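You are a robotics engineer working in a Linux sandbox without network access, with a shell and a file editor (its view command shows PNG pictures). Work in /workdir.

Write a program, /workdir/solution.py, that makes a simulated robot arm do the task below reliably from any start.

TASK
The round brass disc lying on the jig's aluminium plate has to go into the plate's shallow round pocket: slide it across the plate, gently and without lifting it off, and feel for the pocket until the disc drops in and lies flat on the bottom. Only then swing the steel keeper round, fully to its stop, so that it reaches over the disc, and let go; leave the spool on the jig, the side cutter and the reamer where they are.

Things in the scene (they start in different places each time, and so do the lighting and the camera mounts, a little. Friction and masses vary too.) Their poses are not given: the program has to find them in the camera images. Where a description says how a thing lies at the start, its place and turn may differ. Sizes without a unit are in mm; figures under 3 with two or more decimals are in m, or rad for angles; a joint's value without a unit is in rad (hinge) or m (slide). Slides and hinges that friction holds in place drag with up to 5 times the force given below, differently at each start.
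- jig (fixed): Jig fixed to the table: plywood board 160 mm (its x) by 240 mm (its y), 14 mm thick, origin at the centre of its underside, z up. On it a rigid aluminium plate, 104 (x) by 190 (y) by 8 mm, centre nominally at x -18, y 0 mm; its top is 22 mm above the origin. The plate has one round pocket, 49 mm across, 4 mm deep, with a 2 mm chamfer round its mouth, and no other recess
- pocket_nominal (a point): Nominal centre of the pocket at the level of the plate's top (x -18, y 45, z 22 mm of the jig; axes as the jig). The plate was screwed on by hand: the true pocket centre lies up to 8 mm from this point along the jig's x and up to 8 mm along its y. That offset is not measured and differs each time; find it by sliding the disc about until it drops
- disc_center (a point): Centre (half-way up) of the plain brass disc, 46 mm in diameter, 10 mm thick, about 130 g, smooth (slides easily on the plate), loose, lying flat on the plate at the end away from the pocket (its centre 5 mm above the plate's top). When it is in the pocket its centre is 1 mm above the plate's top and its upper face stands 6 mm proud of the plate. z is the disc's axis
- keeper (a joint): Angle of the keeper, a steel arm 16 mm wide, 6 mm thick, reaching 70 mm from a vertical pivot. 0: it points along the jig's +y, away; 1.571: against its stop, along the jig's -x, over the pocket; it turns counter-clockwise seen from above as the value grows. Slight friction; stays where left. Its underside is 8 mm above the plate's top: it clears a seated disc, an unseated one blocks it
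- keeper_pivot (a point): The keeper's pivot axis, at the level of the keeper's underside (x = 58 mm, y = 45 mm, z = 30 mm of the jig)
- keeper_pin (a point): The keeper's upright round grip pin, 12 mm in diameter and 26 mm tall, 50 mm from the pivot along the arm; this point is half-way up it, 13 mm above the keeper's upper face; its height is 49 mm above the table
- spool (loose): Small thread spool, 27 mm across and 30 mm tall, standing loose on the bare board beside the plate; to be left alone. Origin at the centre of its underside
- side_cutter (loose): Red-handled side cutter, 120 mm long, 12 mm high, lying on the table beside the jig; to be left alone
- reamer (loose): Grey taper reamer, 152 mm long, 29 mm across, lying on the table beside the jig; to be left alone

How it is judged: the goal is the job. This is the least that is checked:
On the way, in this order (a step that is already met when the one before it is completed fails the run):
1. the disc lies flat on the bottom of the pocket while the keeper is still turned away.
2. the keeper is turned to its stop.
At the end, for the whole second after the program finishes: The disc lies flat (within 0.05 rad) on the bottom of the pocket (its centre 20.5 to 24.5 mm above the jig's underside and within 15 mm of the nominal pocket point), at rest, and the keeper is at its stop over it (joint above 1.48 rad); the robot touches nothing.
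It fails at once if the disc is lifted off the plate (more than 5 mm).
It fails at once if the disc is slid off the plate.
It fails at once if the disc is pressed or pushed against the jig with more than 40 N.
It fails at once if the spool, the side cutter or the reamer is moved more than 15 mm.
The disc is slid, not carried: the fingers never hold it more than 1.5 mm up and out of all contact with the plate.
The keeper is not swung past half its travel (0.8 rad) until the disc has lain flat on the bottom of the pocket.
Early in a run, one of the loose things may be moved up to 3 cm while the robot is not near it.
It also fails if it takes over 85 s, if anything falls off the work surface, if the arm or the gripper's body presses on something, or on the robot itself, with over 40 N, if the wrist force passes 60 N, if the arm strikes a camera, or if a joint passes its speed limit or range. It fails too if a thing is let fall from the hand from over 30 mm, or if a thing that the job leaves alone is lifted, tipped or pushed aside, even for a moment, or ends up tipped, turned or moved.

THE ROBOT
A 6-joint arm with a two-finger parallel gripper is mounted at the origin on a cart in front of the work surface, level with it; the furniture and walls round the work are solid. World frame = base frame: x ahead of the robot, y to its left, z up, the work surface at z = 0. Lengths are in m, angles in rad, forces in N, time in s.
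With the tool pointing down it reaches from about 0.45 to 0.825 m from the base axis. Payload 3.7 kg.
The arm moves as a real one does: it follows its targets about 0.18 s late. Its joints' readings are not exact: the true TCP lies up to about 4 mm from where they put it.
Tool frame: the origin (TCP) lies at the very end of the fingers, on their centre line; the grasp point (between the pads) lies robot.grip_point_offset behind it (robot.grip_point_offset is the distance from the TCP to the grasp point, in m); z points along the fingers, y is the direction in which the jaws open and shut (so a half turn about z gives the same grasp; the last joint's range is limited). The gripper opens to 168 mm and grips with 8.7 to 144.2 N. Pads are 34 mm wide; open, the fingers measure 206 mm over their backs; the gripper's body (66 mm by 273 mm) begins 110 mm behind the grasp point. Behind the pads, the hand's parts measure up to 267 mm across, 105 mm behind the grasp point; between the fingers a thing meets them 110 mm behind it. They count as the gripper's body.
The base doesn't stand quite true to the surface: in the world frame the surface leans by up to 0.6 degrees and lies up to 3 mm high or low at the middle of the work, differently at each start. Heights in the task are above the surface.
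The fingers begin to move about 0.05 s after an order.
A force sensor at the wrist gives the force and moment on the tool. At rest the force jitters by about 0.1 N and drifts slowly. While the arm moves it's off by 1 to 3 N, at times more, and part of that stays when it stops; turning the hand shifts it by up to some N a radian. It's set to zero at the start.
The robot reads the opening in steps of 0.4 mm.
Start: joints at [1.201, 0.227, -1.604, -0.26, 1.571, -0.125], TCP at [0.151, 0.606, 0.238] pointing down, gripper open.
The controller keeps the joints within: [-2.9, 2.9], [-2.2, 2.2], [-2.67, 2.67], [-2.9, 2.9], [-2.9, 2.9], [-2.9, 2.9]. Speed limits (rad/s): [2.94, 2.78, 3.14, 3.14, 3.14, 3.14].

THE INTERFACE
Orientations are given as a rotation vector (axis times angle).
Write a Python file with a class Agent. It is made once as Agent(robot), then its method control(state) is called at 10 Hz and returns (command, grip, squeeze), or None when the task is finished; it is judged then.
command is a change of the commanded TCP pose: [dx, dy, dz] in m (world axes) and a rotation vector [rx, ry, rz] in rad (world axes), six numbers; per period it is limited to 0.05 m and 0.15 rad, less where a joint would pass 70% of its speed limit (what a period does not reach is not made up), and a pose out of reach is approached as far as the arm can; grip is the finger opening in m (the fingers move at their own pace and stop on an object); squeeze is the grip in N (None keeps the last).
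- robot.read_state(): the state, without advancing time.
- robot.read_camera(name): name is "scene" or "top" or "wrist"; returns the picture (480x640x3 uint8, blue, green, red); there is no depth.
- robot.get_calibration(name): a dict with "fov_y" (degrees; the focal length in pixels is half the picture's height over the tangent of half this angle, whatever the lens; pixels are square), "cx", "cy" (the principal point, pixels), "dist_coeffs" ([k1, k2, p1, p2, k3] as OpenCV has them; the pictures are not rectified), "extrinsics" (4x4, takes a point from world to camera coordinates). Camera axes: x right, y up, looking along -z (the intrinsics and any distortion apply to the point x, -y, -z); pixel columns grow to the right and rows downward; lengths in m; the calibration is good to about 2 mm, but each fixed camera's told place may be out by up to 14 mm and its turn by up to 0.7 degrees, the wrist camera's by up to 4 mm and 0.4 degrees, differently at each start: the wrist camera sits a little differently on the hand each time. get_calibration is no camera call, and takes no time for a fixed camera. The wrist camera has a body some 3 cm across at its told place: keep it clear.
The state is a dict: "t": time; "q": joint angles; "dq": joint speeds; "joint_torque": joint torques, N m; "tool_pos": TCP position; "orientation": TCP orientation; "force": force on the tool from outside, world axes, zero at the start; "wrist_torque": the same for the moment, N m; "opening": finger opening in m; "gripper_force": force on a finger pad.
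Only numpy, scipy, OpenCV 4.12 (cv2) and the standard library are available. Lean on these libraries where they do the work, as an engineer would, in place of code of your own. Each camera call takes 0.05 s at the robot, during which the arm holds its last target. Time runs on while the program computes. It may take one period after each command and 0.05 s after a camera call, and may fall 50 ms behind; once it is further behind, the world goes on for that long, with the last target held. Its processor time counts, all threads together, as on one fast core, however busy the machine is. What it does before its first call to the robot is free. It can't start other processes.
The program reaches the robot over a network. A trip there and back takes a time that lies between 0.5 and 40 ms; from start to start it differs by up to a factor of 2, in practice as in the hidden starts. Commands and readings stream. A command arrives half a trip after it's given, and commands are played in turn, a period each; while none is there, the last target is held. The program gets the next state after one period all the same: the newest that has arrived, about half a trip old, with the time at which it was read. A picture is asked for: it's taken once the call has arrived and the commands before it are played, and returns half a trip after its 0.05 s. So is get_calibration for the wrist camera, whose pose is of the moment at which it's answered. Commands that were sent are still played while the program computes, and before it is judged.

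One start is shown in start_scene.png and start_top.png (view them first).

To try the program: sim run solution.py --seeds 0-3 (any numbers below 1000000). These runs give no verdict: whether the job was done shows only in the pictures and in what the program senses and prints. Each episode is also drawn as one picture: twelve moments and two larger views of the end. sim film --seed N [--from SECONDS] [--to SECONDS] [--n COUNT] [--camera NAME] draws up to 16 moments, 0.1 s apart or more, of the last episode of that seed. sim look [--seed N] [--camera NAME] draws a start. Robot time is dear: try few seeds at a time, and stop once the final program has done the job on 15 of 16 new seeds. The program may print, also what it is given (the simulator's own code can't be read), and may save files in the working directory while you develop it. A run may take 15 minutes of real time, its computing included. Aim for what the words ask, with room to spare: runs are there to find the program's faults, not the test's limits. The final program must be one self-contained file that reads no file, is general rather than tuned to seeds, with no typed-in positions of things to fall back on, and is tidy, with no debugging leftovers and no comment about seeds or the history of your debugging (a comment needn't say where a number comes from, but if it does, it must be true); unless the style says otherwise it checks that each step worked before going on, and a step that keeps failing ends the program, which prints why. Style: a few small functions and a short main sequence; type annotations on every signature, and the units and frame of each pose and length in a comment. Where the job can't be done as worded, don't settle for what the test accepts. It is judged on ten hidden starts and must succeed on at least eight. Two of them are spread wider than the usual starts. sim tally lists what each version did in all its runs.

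View /workdir/start_scene.png

View /workdir/start_top.png

```bash
cd /workdir; ls -la; sim --help; sim run --help; sim look --help; sim film --help; nproc; python3 -V
```

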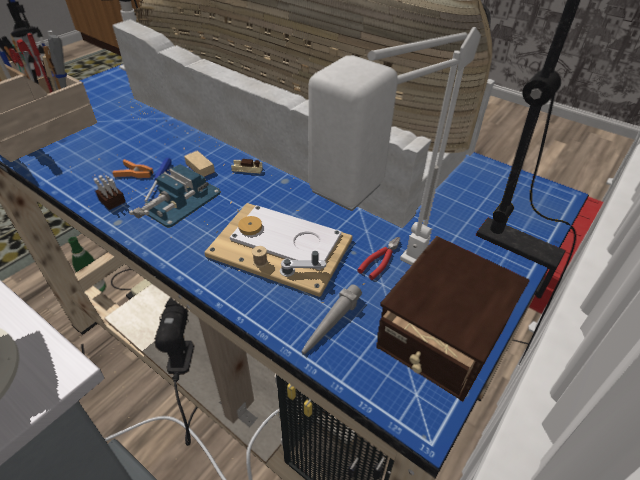

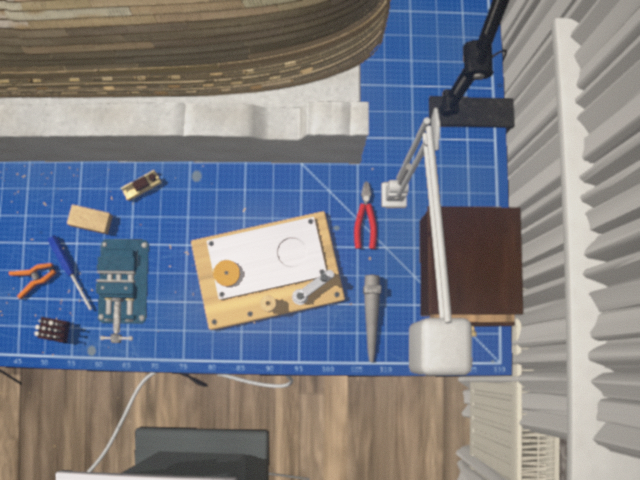

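```text
total 948
drwxr-xr-x  3 agent agent   4096 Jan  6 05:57 .
drwxr-xr-x 23 root  root    4096 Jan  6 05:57 ..
drwxr-xr-x  2 agent agent   4096 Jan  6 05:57 pics
-rw-r--r--  1 agent agent 480919 Jan  1  1970 start_scene.png
-rw-r--r--  1 agent agent 474299 Jan  1  1970 start_top.png
usage: sim [-h] {run,look,film,tally} ...

positional arguments:
  {run,look,film,tally}

options:
  -h, --help            show this help message and exit
usage: sim run [-h] [--seeds SEEDS] [--film] program

positional arguments:
  program

options:
  -h, --help     show this help message and exit
  --seeds SEEDS
  --film
usage: sim look [-h] [--seed SEED] [--camera CAMERA]

options:
  -h, --help       show this help message and exit
  --seed SEED
  --camera CAMERA
usage: sim film [-h] [--seed SEED] [--from START] [--to STOP] [--n N]
                [--camera CAMERA]

options:
  -h, --help       show this help message and exit
  --seed SEED
  --from START
  --to STOP
  --n N
  --camera CAMERA
4
Python 3.13.15
```

```bash
cd /workdir; for s in 1 2 3 4 5 6; do sim look --seed $s --camera top; done; sim look --seed 1 --camera wrist; sim look --seed 1 --camera scene; ls pics; sim tally
```

```text
picture: /workdir/pics/look_1.png
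picture: /workdir/pics/look_2.png
picture: /workdir/pics/look_3.png
picture: /workdir/pics/look_4.png
picture: /workdir/pics/look_5.png
picture: /workdir/pics/look_6.png
picture: /workdir/pics/look_7.png
picture: /workdir/pics/look_8.png
look_1.png
look_2.png
look_3.png
look_4.png
look_5.png
look_6.png
look_7.png
look_8.png
no runs yet
```

```bash
cd /workdir; python3 -c "
import cv2,numpy as np
im=[cv2.imread(f'pics/look_{i}.png') for i in range(1,9)]
print([i.shape for i in im])
cv2.imwrite('m.png',np.vstack([np.hstack(im[i:i+2]) for i in (0,2,4,6)]))"
```

View /workdir/m.png

```text
[(480, 640, 3), (480, 640, 3), (480, 640, 3), (480, 640, 3), (480, 640, 3), (480, 640, 3), (480, 640, 3), (480, 640, 3)]
```

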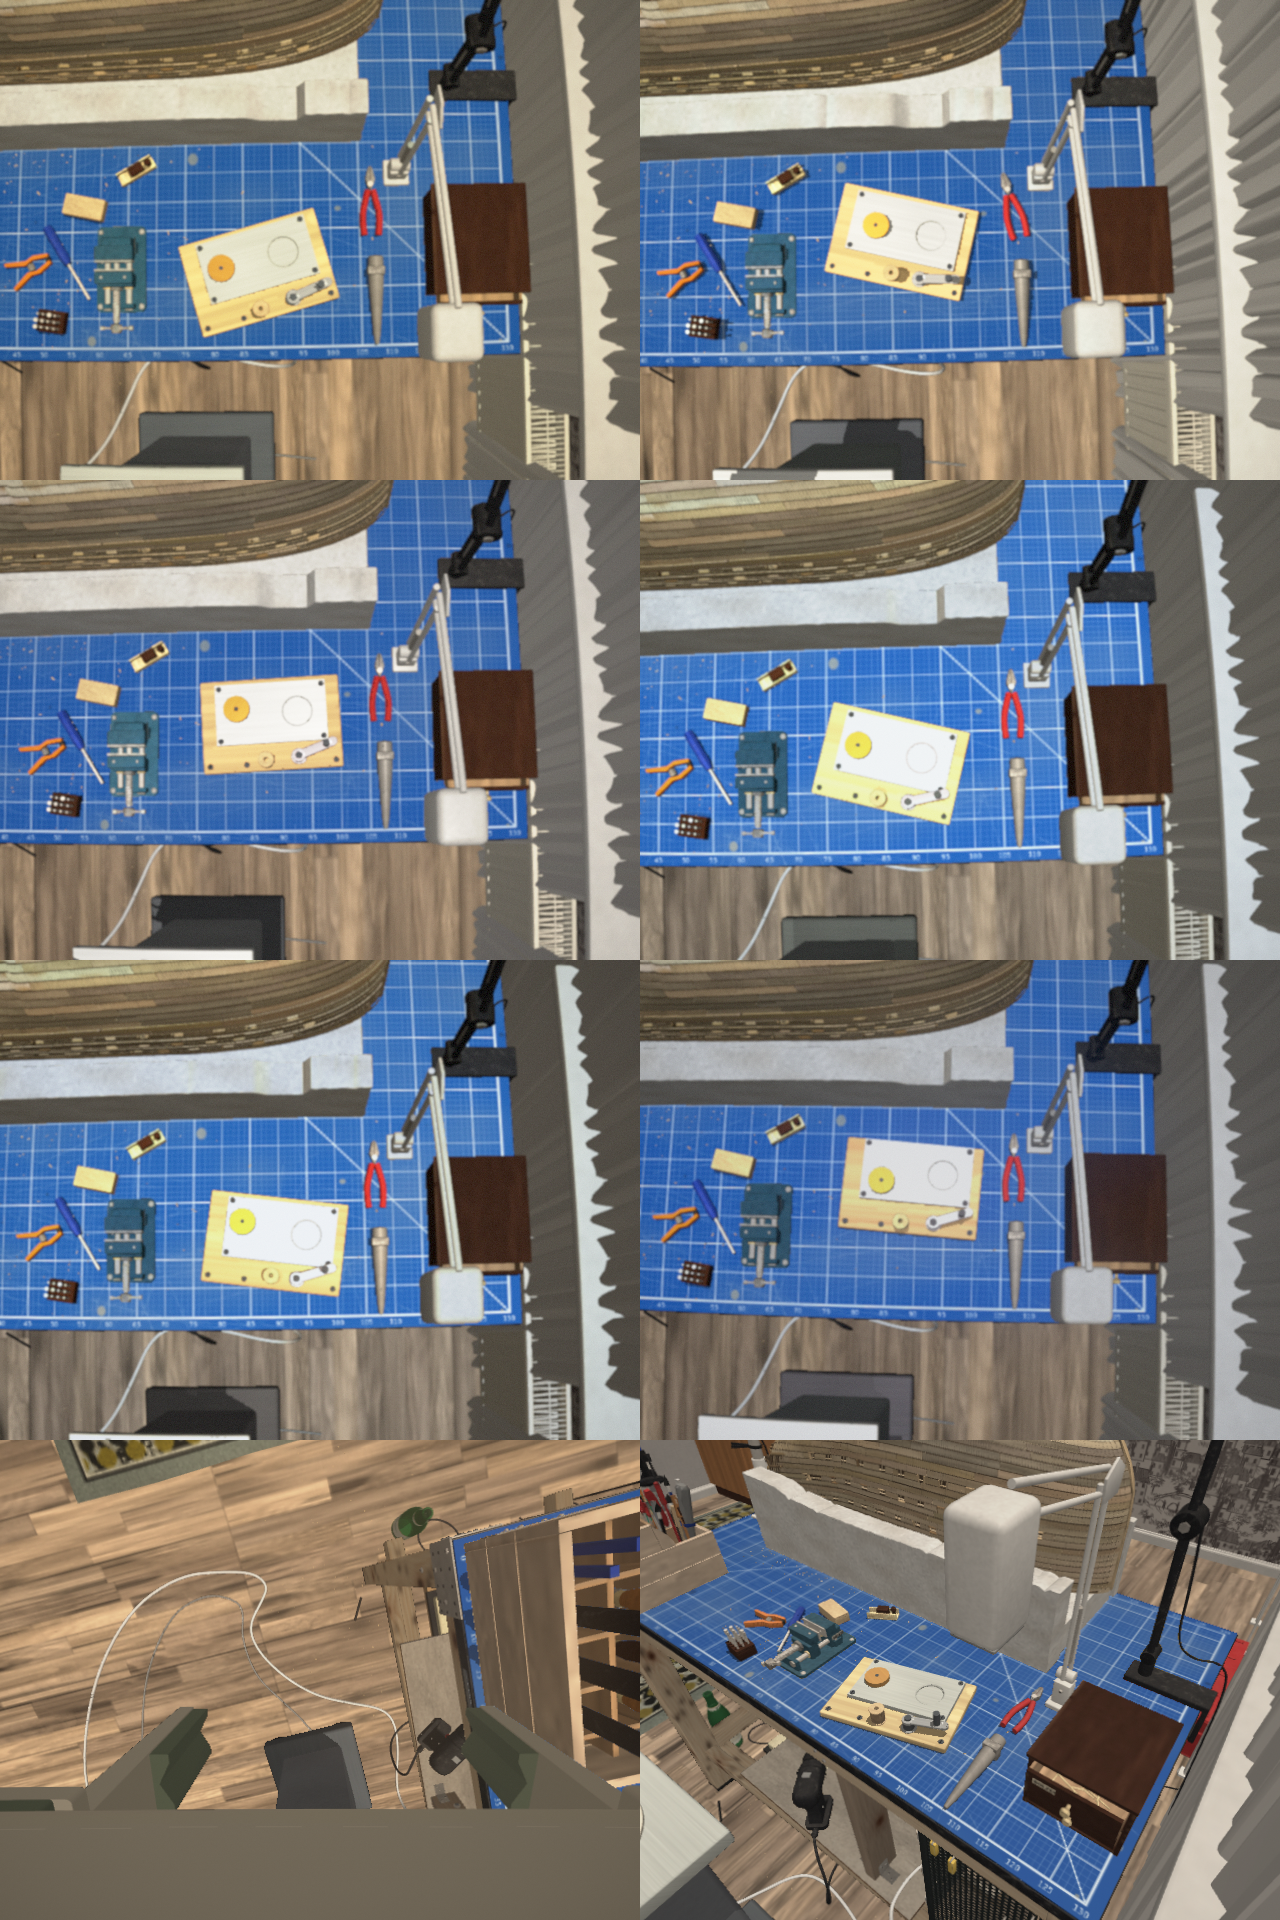

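```bash
cd /workdir; mkdir -p d; cat > probe0.py <<'E'
import numpy as np, cv2, pickle
np.set_printoptions(precision=4,suppress=True)
class Agent:
    def __init__(s,r):
        s.r=r
        print(r.grip_point_offset, r.read_state(), [a for a in dir(r) if a[0]!='_'])
        for n in ('scene','top','wrist'):
            c=r.get_calibration(n); print(n,c); print(np.linalg.inv(c['extrinsics']))
    def control(s,st): return None
E
sim run probe0.py --seeds 1
```

```text
seed 1: ran (1.32 s)
  peaks (forces smoothed over 0.04 s; joint_speed as a share of its limit): {'wrist_N': 0.05, 'joint_speed': 0.0}
  printed:
    0.0115 {'t': 0.0, 'q': array([ 1.2009,  0.2266, -1.6042, -0.2595,  1.5708, -0.1251]), 'dq': array([-0.0004,  0.0002, -0.0006,  0.0003,  0.0015,  0.0009]), 'joint_torque': array([ -0.3649, -49.8334,  37.1151,  -8.8424,  -0.0119,   0.0261]), 'tool_pos': array([0.1514, 0.6062, 0.2383]), 'orientation': array([ 2.4758,  1.9334, -0.0007]), 'force': array([0., 0., 0.]), 'wrist_torque': array([0.0088, 0.0058, 0.0033]), 'gripper_force': 0.0, 'opening': 0.167926} ['IKError', 'get_calibration', 'grip_point_offset', 'read_camera', 'read_state']
    scene {'fov_y': 53.85981451036988, 'cx': 322.6938132045182, 'cy': 228.50533086936895, 'dist_coeffs': array([0.0331, 0.    , 0.    , 0.    , 0.    ]), 'extrinsics': array([[ 0.5884, -0.8085, -0.01  , -0.5545],
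           [ 0.5493,  0.3907,  0.7387, -0.2533],
           [-0.5933, -0.4402,  0.674 , -0.6622],
           [ 0.    ,  0.    ,  0.    ,  1.    ]])}
    [[ 0.5884  0.5493 -0.5933  0.0726]
     [-0.8085  0.3907 -0.4402 -0.6408]
     [-0.01    0.7387  0.674   0.6279]
     [ 0.      0.      0.      1.    ]]
    top {'fov_y': 33.399154498836154, 'cx': 313.3443908004739, 'cy': 234.56655393598655, 'dist_coeffs': array([-0.2251,  0.    ,  0.    ,  0.    ,  0.    ]), 'extrinsics': array([[-0.0189, -0.9998, -0.0002, -0.2586],
           [ 0.9937, -0.0188,  0.1103, -0.5345],
           [-0.1103,  0.0019,  0.9939, -1.3044],
           [ 0.    ,  0.    ,  0.    ,  1.    ]])}
    [[-0.0189  0.9937 -0.1103  0.3824]
     [-0.9998 -0.0188  0.0019 -0.2661]
     [-0.0002  0.1103  0.9939  1.3554]
     [ 0.      0.      0.      1.    ]]
    wrist {'fov_y': 67.74956473587962, 'cx': 317.43633938409556, 'cy': 241.22157239766975, 'dist_coeffs': array([0.0175, 0.    , 0.    , 0.    , 0.    ]), 'extrinsics': array([[ 0.9702, -0.2421, -0.001 ,  0.014 ],
           [ 0.2322,  0.9315, -0.2799, -0.562 ],
           [ 0.0687,  0.2713,  0.96  , -0.6409],
           [ 0.    ,  0.    ,  0.    ,  1.    ]])}
    [[ 0.9702  0.2322  0.0687  0.1609]
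     [-0.2421  0.9315  0.2713  0.7008]
     [-0.001  -0.2799  0.96    0.458 ]
     [ 0.      0.      0.      1.    ]]
1 run
```

```bash
cd /workdir; cat > tri.py <<'E'
import numpy as np, cv2
np.set_printoptions(precision=3,suppress=True)
S=dict(f=53.8598,c=(322.69,228.5),k=.0331,T=np.array([[0.5884,0.5493,-0.5933,0.0726],[-0.8085,0.3907,-0.4402,-0.6408],[-0.01,0.7387,0.674,0.6279]]))
P=dict(f=33.399,c=(313.34,234.57),k=-.2251,T=np.array([[-0.0189,0.9937,-0.1103,0.3824],[-0.9998,-0.0188,0.0019,-0.2661],[-0.0002,0.1103,0.9939,1.3554]]))
def ray(C,p):
    f=240/np.tan(np.radians(C['f']/2));K=np.array([[f,0,C['c'][0]],[0,f,C['c'][1]],[0,0,1]])
    x,y=cv2.undistortPoints(np.array([[p]],float),K,np.array([C['k'],0,0,0,0]))[0,0]
    d=C['T'][:,:3]@[x,-y,-1];return C['T'][:,3],d/np.linalg.norm(d)
def tri(a,b):
    (o,d),(p,e)=ray(S,a),ray(P,b)
    t=np.linalg.lstsq(np.c_[d,-e],p-o,rcond=None)[0];return (o+t[0]*d+p+t[1]*e)/2,np.linalg.norm(o+t[0]*d-p-t[1]*e)
def pl(C,p,z):
    o,d=ray(C,p);return o+d*(z-o[2])/d[2]
print('disc',tri((237,234),(221,268)))
print('lamp top',tri((352,62),(451,335)))
print('lamp elbow',tri((477,22),(437,88)))
print('lampbase',tri((425,255),(396,175)))
print('drawer',tri((443,242),(430,184)),tri((388,322),(428,296)))
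print('foam',tri((430,140),(366,112)), pl(P,(250,145),0))
for p in [(180,246),(313,208),(339,295),(205,336),(283,251),(292,298),(322,286),(261,310),(120,280),(375,260),(370,200)]: print(p,pl(P,p,.02))
for p in [(418,305),(482,305),(482,360),(420,360)]: print(pl(P,p,.38))
E
python3 tri.py; python3 -c "
import cv2
a=cv2.imread('pics/look_8.png');cv2.imwrite('m.png',cv2.resize(a[190:330,170:360],None,fx=6,fy=6,interpolation=cv2.INTER_CUBIC))"
```

View /workdir/m.png

```text
disc (array([ 0.485, -0.122,  0.03 ]), np.float64(0.023879779501071806))
lamp top (array([ 0.374, -0.43 ,  0.47 ]), np.float64(0.02899686977948135))
lamp elbow (array([ 0.668, -0.43 ,  0.416]), np.float64(0.016245871079993507))
lampbase (array([ 0.637, -0.425,  0.029]), np.float64(0.03329370522801038))
drawer (array([ 0.604, -0.466,  0.111]), np.float64(0.023767091973538986)) (array([ 0.431, -0.463,  0.091]), np.float64(0.034752859264814404))
foam (array([ 0.701, -0.368,  0.209]), np.float64(0.04272249899086083)) [ 0.691 -0.162  0.   ]
(180, 246) [ 0.515 -0.043  0.02 ]
(313, 208) [ 0.576 -0.269  0.02 ]
(339, 295) [ 0.428 -0.31   0.02 ]
(205, 336) [ 0.364 -0.085  0.02 ]
(283, 251) [ 0.504 -0.217  0.02 ]
(292, 298) [ 0.425 -0.231  0.02 ]
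(322, 286) [ 0.444 -0.281  0.02 ]
(261, 310) [ 0.406 -0.179  0.02 ]
(120, 280) [0.459 0.06  0.02 ]
(375, 260) [ 0.486 -0.371  0.02 ]
(370, 200) [ 0.588 -0.366  0.02 ]
[ 0.402 -0.394  0.38 ]
[ 0.4   -0.474  0.38 ]
[ 0.332 -0.472  0.38 ]
[ 0.335 -0.395  0.38 ]
```

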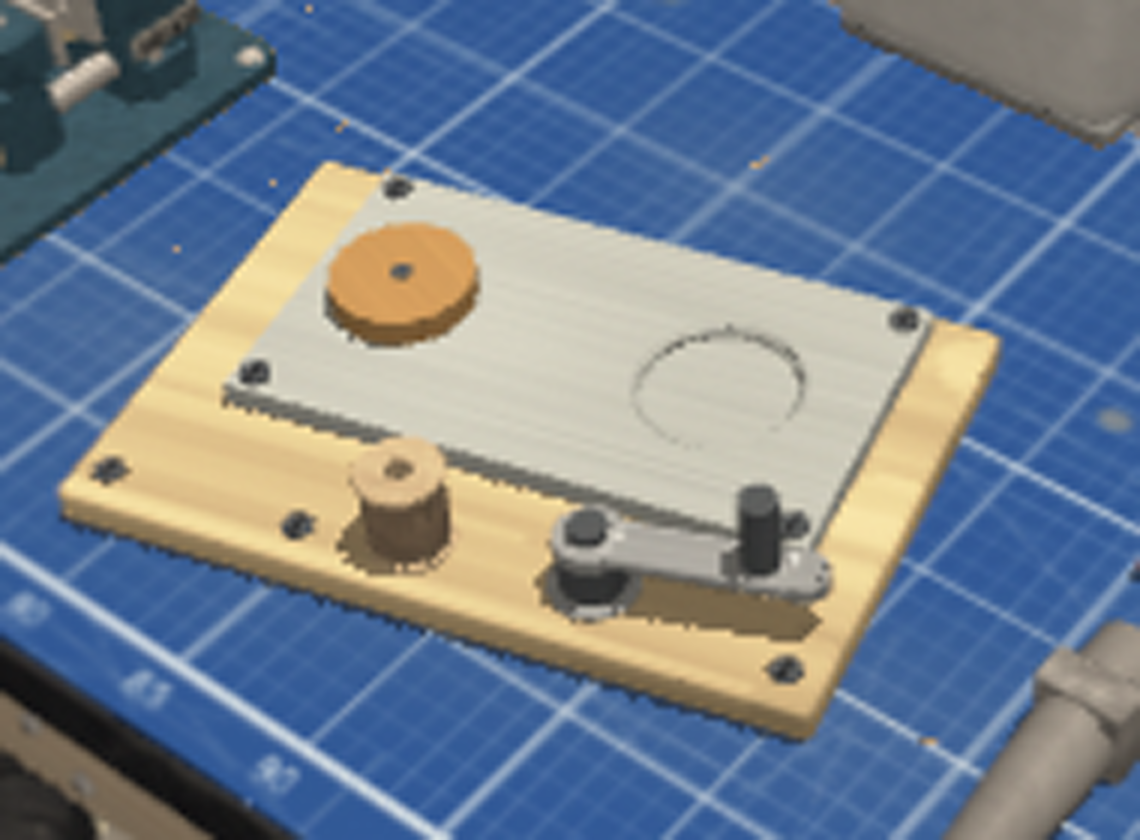

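```bash
cd /workdir; cat > probe1.py <<'E'
import numpy as np, cv2, pickle, time
from scipy.spatial.transform import Rotation as R
np.set_printoptions(precision=4,suppress=True,linewidth=200)
def down(y): return R.from_euler('z',y)*R.from_euler('x',np.pi)
class Agent:
    def __init__(s,r):
        s.r=r; s.st=r.read_state(); s.p=s.st['tool_pos'].copy(); s.R=R.from_rotvec(s.st['orientation']); s.g=.168; s.gen=s.main(); s.D=[]
    def control(s,st):
        s.st=st
        return next(s.gen,None)
    def step(s,p,Rr):
        c=np.r_[p-s.p,(Rr*s.R.inv()).as_rotvec()]; s.p=p.copy(); s.R=Rr
        yield c,s.g,10.
    def move(s,p,yaw,T):
        p=np.array(p);p0=s.p.copy();R0=s.R;rv=(down(yaw)*R0.inv()).as_rotvec();n=int(T*10)
        for i in range(1,n+1):
            u=i/n;u=u*u*(3-2*u)
            yield from s.step(p0+(p-p0)*u,R.from_rotvec(rv*u)*R0)
    def wait(s,n):
        for i in range(n): yield from s.step(s.p,s.R)
    def snap(s,names):
        s.D.append({n:(s.r.read_camera(n),s.r.get_calibration(n)) for n in names}|{'st':s.st})
        print(s.st['t'],s.p,s.st['tool_pos'],s.st['q'],s.st['force'],s.st['opening'])
    def main(s):
        s.snap(['top','scene','wrist'])
        yield from s.move([.2,.56,.36],1.2,1.2)
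        yield from s.move([.46,.2,.33],.4,2)
        yield from s.move([.47,-.14,.13],0,2.2)
        yield from s.wait(6); s.snap(['top','scene','wrist'])
        s.g=.056
        yield from s.move([.47,-.18,.09],0,1)
        yield from s.wait(8); s.snap(['top','scene','wrist'])
        s.g=0
        yield from s.move([.47,-.16,.09],-.8,1.5)
        yield from s.wait(6); s.snap(['top','scene','wrist'])
        yield from s.move([.50,-.18,.09],0,1.5)
        yield from s.move([.50,-.18,.034],0,1.5)
        yield from s.wait(6); s.snap(['top','scene','wrist'])
        f0=s.st['force'].copy()
        for i in range(60):
            yield from s.step(s.p-[0,0,.0004],s.R)
            print(round(s.st['t'],2),s.p[2].round(4),s.st['tool_pos'],s.st['force']-f0)
            if s.st['force'][2]-f0[2]>3: break
        for i in range(6):
            yield from s.wait(1);print(round(s.st['t'],2),s.p[2].round(4),s.st['tool_pos'],s.st['force']-f0)
        s.snap(['top','scene','wrist'])
        yield from s.move(s.p+[0,0,.05],0,1)
        pickle.dump(s.D,open(f'd/p1_{int(time.time())}.pkl','wb'))
E
sim run probe1.py --seeds 1; ls d pics
```

```text
seed 1: ran (21.37 s)
  peaks (forces smoothed over 0.04 s; joint_speed as a share of its limit): {'wrist_N': 20.54, 'joint_speed': 0.26}
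  printed:
    0.0 [0.1514 0.6062 0.2383] [0.1514 0.6062 0.2383] [ 1.2009  0.2266 -1.6042 -0.2595  1.5708 -0.1251] [0. 0. 0.] 0.167926
    6.2167 [ 0.47 -0.14  0.13] [ 0.4702 -0.1397  0.1305] [-0.4484 -0.0087 -2.2428 -0.6645  1.5708 -0.449 ] [-2.3483  0.58    0.1767] 0.167926
    8.25 [ 0.47 -0.18  0.09] [ 0.4701 -0.1798  0.0902] [-0.5211  0.1326 -2.2564 -0.8189  1.5711 -0.5211] [-1.5802  0.2261  0.4249] 0.0561
    10.575 [ 0.47 -0.16  0.09] [ 0.4701 -0.1597  0.0901] [-0.4855  0.1146 -2.2781 -0.8223  1.5711  0.3145] [-2.2737  1.2129  0.0932] 0.000374
    14.4083 [ 0.5   -0.18   0.034] [ 0.5001 -0.1799  0.0343] [-0.4927  0.3664 -2.2064 -1.0028  1.571  -0.4927] [-2.1608  0.4717 -0.0422] 0.000374
    14.73 0.0336 [ 0.5001 -0.1799  0.0342] [-0.0193  0.1157  0.035 ]
    14.83 0.0332 [ 0.5001 -0.1799  0.0341] [0.1786 0.0399 0.1665]
    14.93 0.0328 [ 0.5001 -0.1799  0.0337] [-0.2121  0.1656  0.2042]
    15.03 0.0324 [ 0.5    -0.1798  0.0332] [ 0.1547 -0.4403  0.2141]
    15.13 0.032 [ 0.5    -0.1798  0.0328] [ 0.0912 -0.5567  0.4113]
    15.23 0.0316 [ 0.5    -0.1798  0.0324] [-0.0061 -0.2865  0.0944]
    15.33 0.0312 [ 0.5001 -0.1798  0.0321] [ 0.2222 -0.4516 -0.2343]
    15.43 0.0308 [ 0.5001 -0.1799  0.0317] [ 0.3117 -0.4521  0.4416]
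    15.53 0.0304 [ 0.5001 -0.1799  0.0313] [ 0.2815 -0.2846 -0.0364]
    15.63 0.03 [ 0.5001 -0.1799  0.0309] [ 0.1062 -0.604  -0.2404]
    15.73 0.0296 [ 0.5001 -0.1799  0.0305] [ 0.1636 -0.078  -0.2267]
    15.83 0.0292 [ 0.5001 -0.1799  0.0301] [ 0.0672 -0.2653 -0.0888]
    15.93 0.0288 [ 0.5001 -0.1799  0.0297] [-0.1824 -0.099   0.0972]
    16.03 0.0284 [ 0.5001 -0.1799  0.0293] [-0.5858 -0.4778  0.1195]
    16.13 0.028 [ 0.5001 -0.1799  0.0289] [-0.2937 -0.5092  0.0814]
    16.23 0.0276 [ 0.5001 -0.1799  0.0285] [-0.1132 -0.3009  0.2821]
    16.33 0.0272 [ 0.5001 -0.1799  0.0281] [ 0.12   -0.2443  0.3583]
    16.43 0.0268 [ 0.5001 -0.1799  0.0277] [ 0.1129 -0.4327  0.365 ]
    16.53 0.0264 [ 0.5001 -0.1799  0.0273] [-0.0092 -0.0861  0.1498]
    16.63 0.026 [ 0.5001 -0.1799  0.0269] [ 0.1787 -0.103   0.2219]
    16.73 0.0256 [ 0.5001 -0.1799  0.0265] [ 0.0345 -0.1823  0.533 ]
    16.83 0.0252 [ 0.5001 -0.1799  0.0261] [ 0.0646 -0.2536 -0.0151]
    16.93 0.0248 [ 0.5001 -0.1798  0.0257] [ 0.2283 -0.2053  0.3314]
    17.03 0.0244 [ 0.5001 -0.1799  0.0253] [ 0.2795 -0.4758  0.4365]
    17.13 0.024 [ 0.5001 -0.1799  0.0249] [-0.0834 -0.0893  0.4264]
    17.23 0.0236 [ 0.5001 -0.1799  0.0245] [ 0.242  -0.0545  0.3723]
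    17.33 0.0232 [ 0.5001 -0.1799  0.0241] [ 0.0289 -0.2426 -0.1239]
    17.43 0.0228 [ 0.5001 -0.1799  0.0237] [ 0.2376 -0.1739  0.2342]
    17.53 0.0224 [ 0.5001 -0.1799  0.0233] [ 0.5735 -0.1524  0.1385]
    17.63 0.022 [ 0.5001 -0.1799  0.0229] [ 0.2525 -0.08    0.1402]
    17.73 0.0216 [ 0.5001 -0.1799  0.0225] [0.3922 0.1675 0.1426]
    17.83 0.0212 [ 0.5001 -0.1799  0.0221] [0.2554 0.4013 0.3642]
    17.93 0.0208 [ 0.5001 -0.1799  0.0217] [0.3068 0.4579 0.3257]
    18.03 0.0204 [ 0.5001 -0.1799  0.0213] [0.1752 0.0915 0.2802]
    18.13 0.02 [ 0.5001 -0.1799  0.0209] [ 0.2285 -0.0302  0.3381]
    18.23 0.0196 [ 0.5002 -0.1799  0.0207] [-4.2823  1.6245 10.3113]
    18.33 0.0196 [ 0.5005 -0.1801  0.0207] [-6.211   2.7288 15.3758]
    18.43 0.0196 [ 0.5007 -0.1801  0.0207] [-7.7527  3.3631 18.0257]
    18.53 0.0196 [ 0.5007 -0.1802  0.0207] [-7.6443  3.4571 18.1718]
    18.63 0.0196 [ 0.5007 -0.1802  0.0207] [-8.0993  3.8574 18.6101]
    18.73 0.0196 [ 0.5007 -0.1802  0.0207] [-8.1858  3.566  18.5573]
    18.83 0.0196 [ 0.5007 -0.1802  0.0207] [-8.5709  3.8637 18.5697]
    18.8333 [ 0.5    -0.18    0.0196] [ 0.5007 -0.1802  0.0207] [-0.4927  0.4114 -2.2111 -1.0545  1.5711 -0.4928] [-10.7317   4.3354  18.5275] 0.000374
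seed 1 drawn, picture: /workdir/pics/film_2_1.png
1 run
d:
p1_1799215243.pkl

pics:
film_2_1.png
look_1.png
look_2.png
look_3.png
look_4.png
look_5.png
look_6.png
look_7.png
look_8.png
```

```bash
cd /workdir; python3 -c "
import cv2,numpy as np,pickle,glob
D=pickle.load(open(glob.glob('d/p1*')[0],'rb'))
cv2.imwrite('m.png',np.vstack([np.hstack([d[n][0] for n in ('wrist','scene','top')]) for d in D[1:5]]))
from scipy.spatial.transform import Rotation as R
np.set_printoptions(precision=4,suppress=True)
for d in D:
  T=np.eye(4);T[:3,:3]=R.from_rotvec(d['st']['orientation']).as_matrix();T[:3,3]=d['st']['tool_pos']
  print(np.linalg.inv(d['wrist'][1]['extrinsics']@T)[:3].ravel())
"
```

View /workdir/m.png

View /workdir/pics/film_2_1.png

```text
[ 0.0002  0.9602  0.2793  0.0939  1.     -0.0005  0.0008 -0.0137  0.0009
  0.2793 -0.9602 -0.2197]
[-0.0003  0.9601  0.2798  0.0939  1.     -0.0001  0.0012 -0.0134  0.0012
  0.2798 -0.9601 -0.2194]
[ 0.0002  0.9602  0.2794  0.0939  1.     -0.0004  0.0009 -0.0137  0.001
  0.2794 -0.9602 -0.2197]
[ 0.0002  0.9602  0.2792  0.0939  1.     -0.0004  0.0006 -0.0137  0.0006
  0.2792 -0.9602 -0.2198]
[ 0.0002  0.9601  0.2796  0.0939  1.     -0.0005  0.0009 -0.0137  0.0011
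  0.2796 -0.9601 -0.2196]
[ 0.0002  0.9602  0.2794  0.0939  1.     -0.0005  0.0008 -0.0137  0.0009
  0.2794 -0.9602 -0.2197]
```

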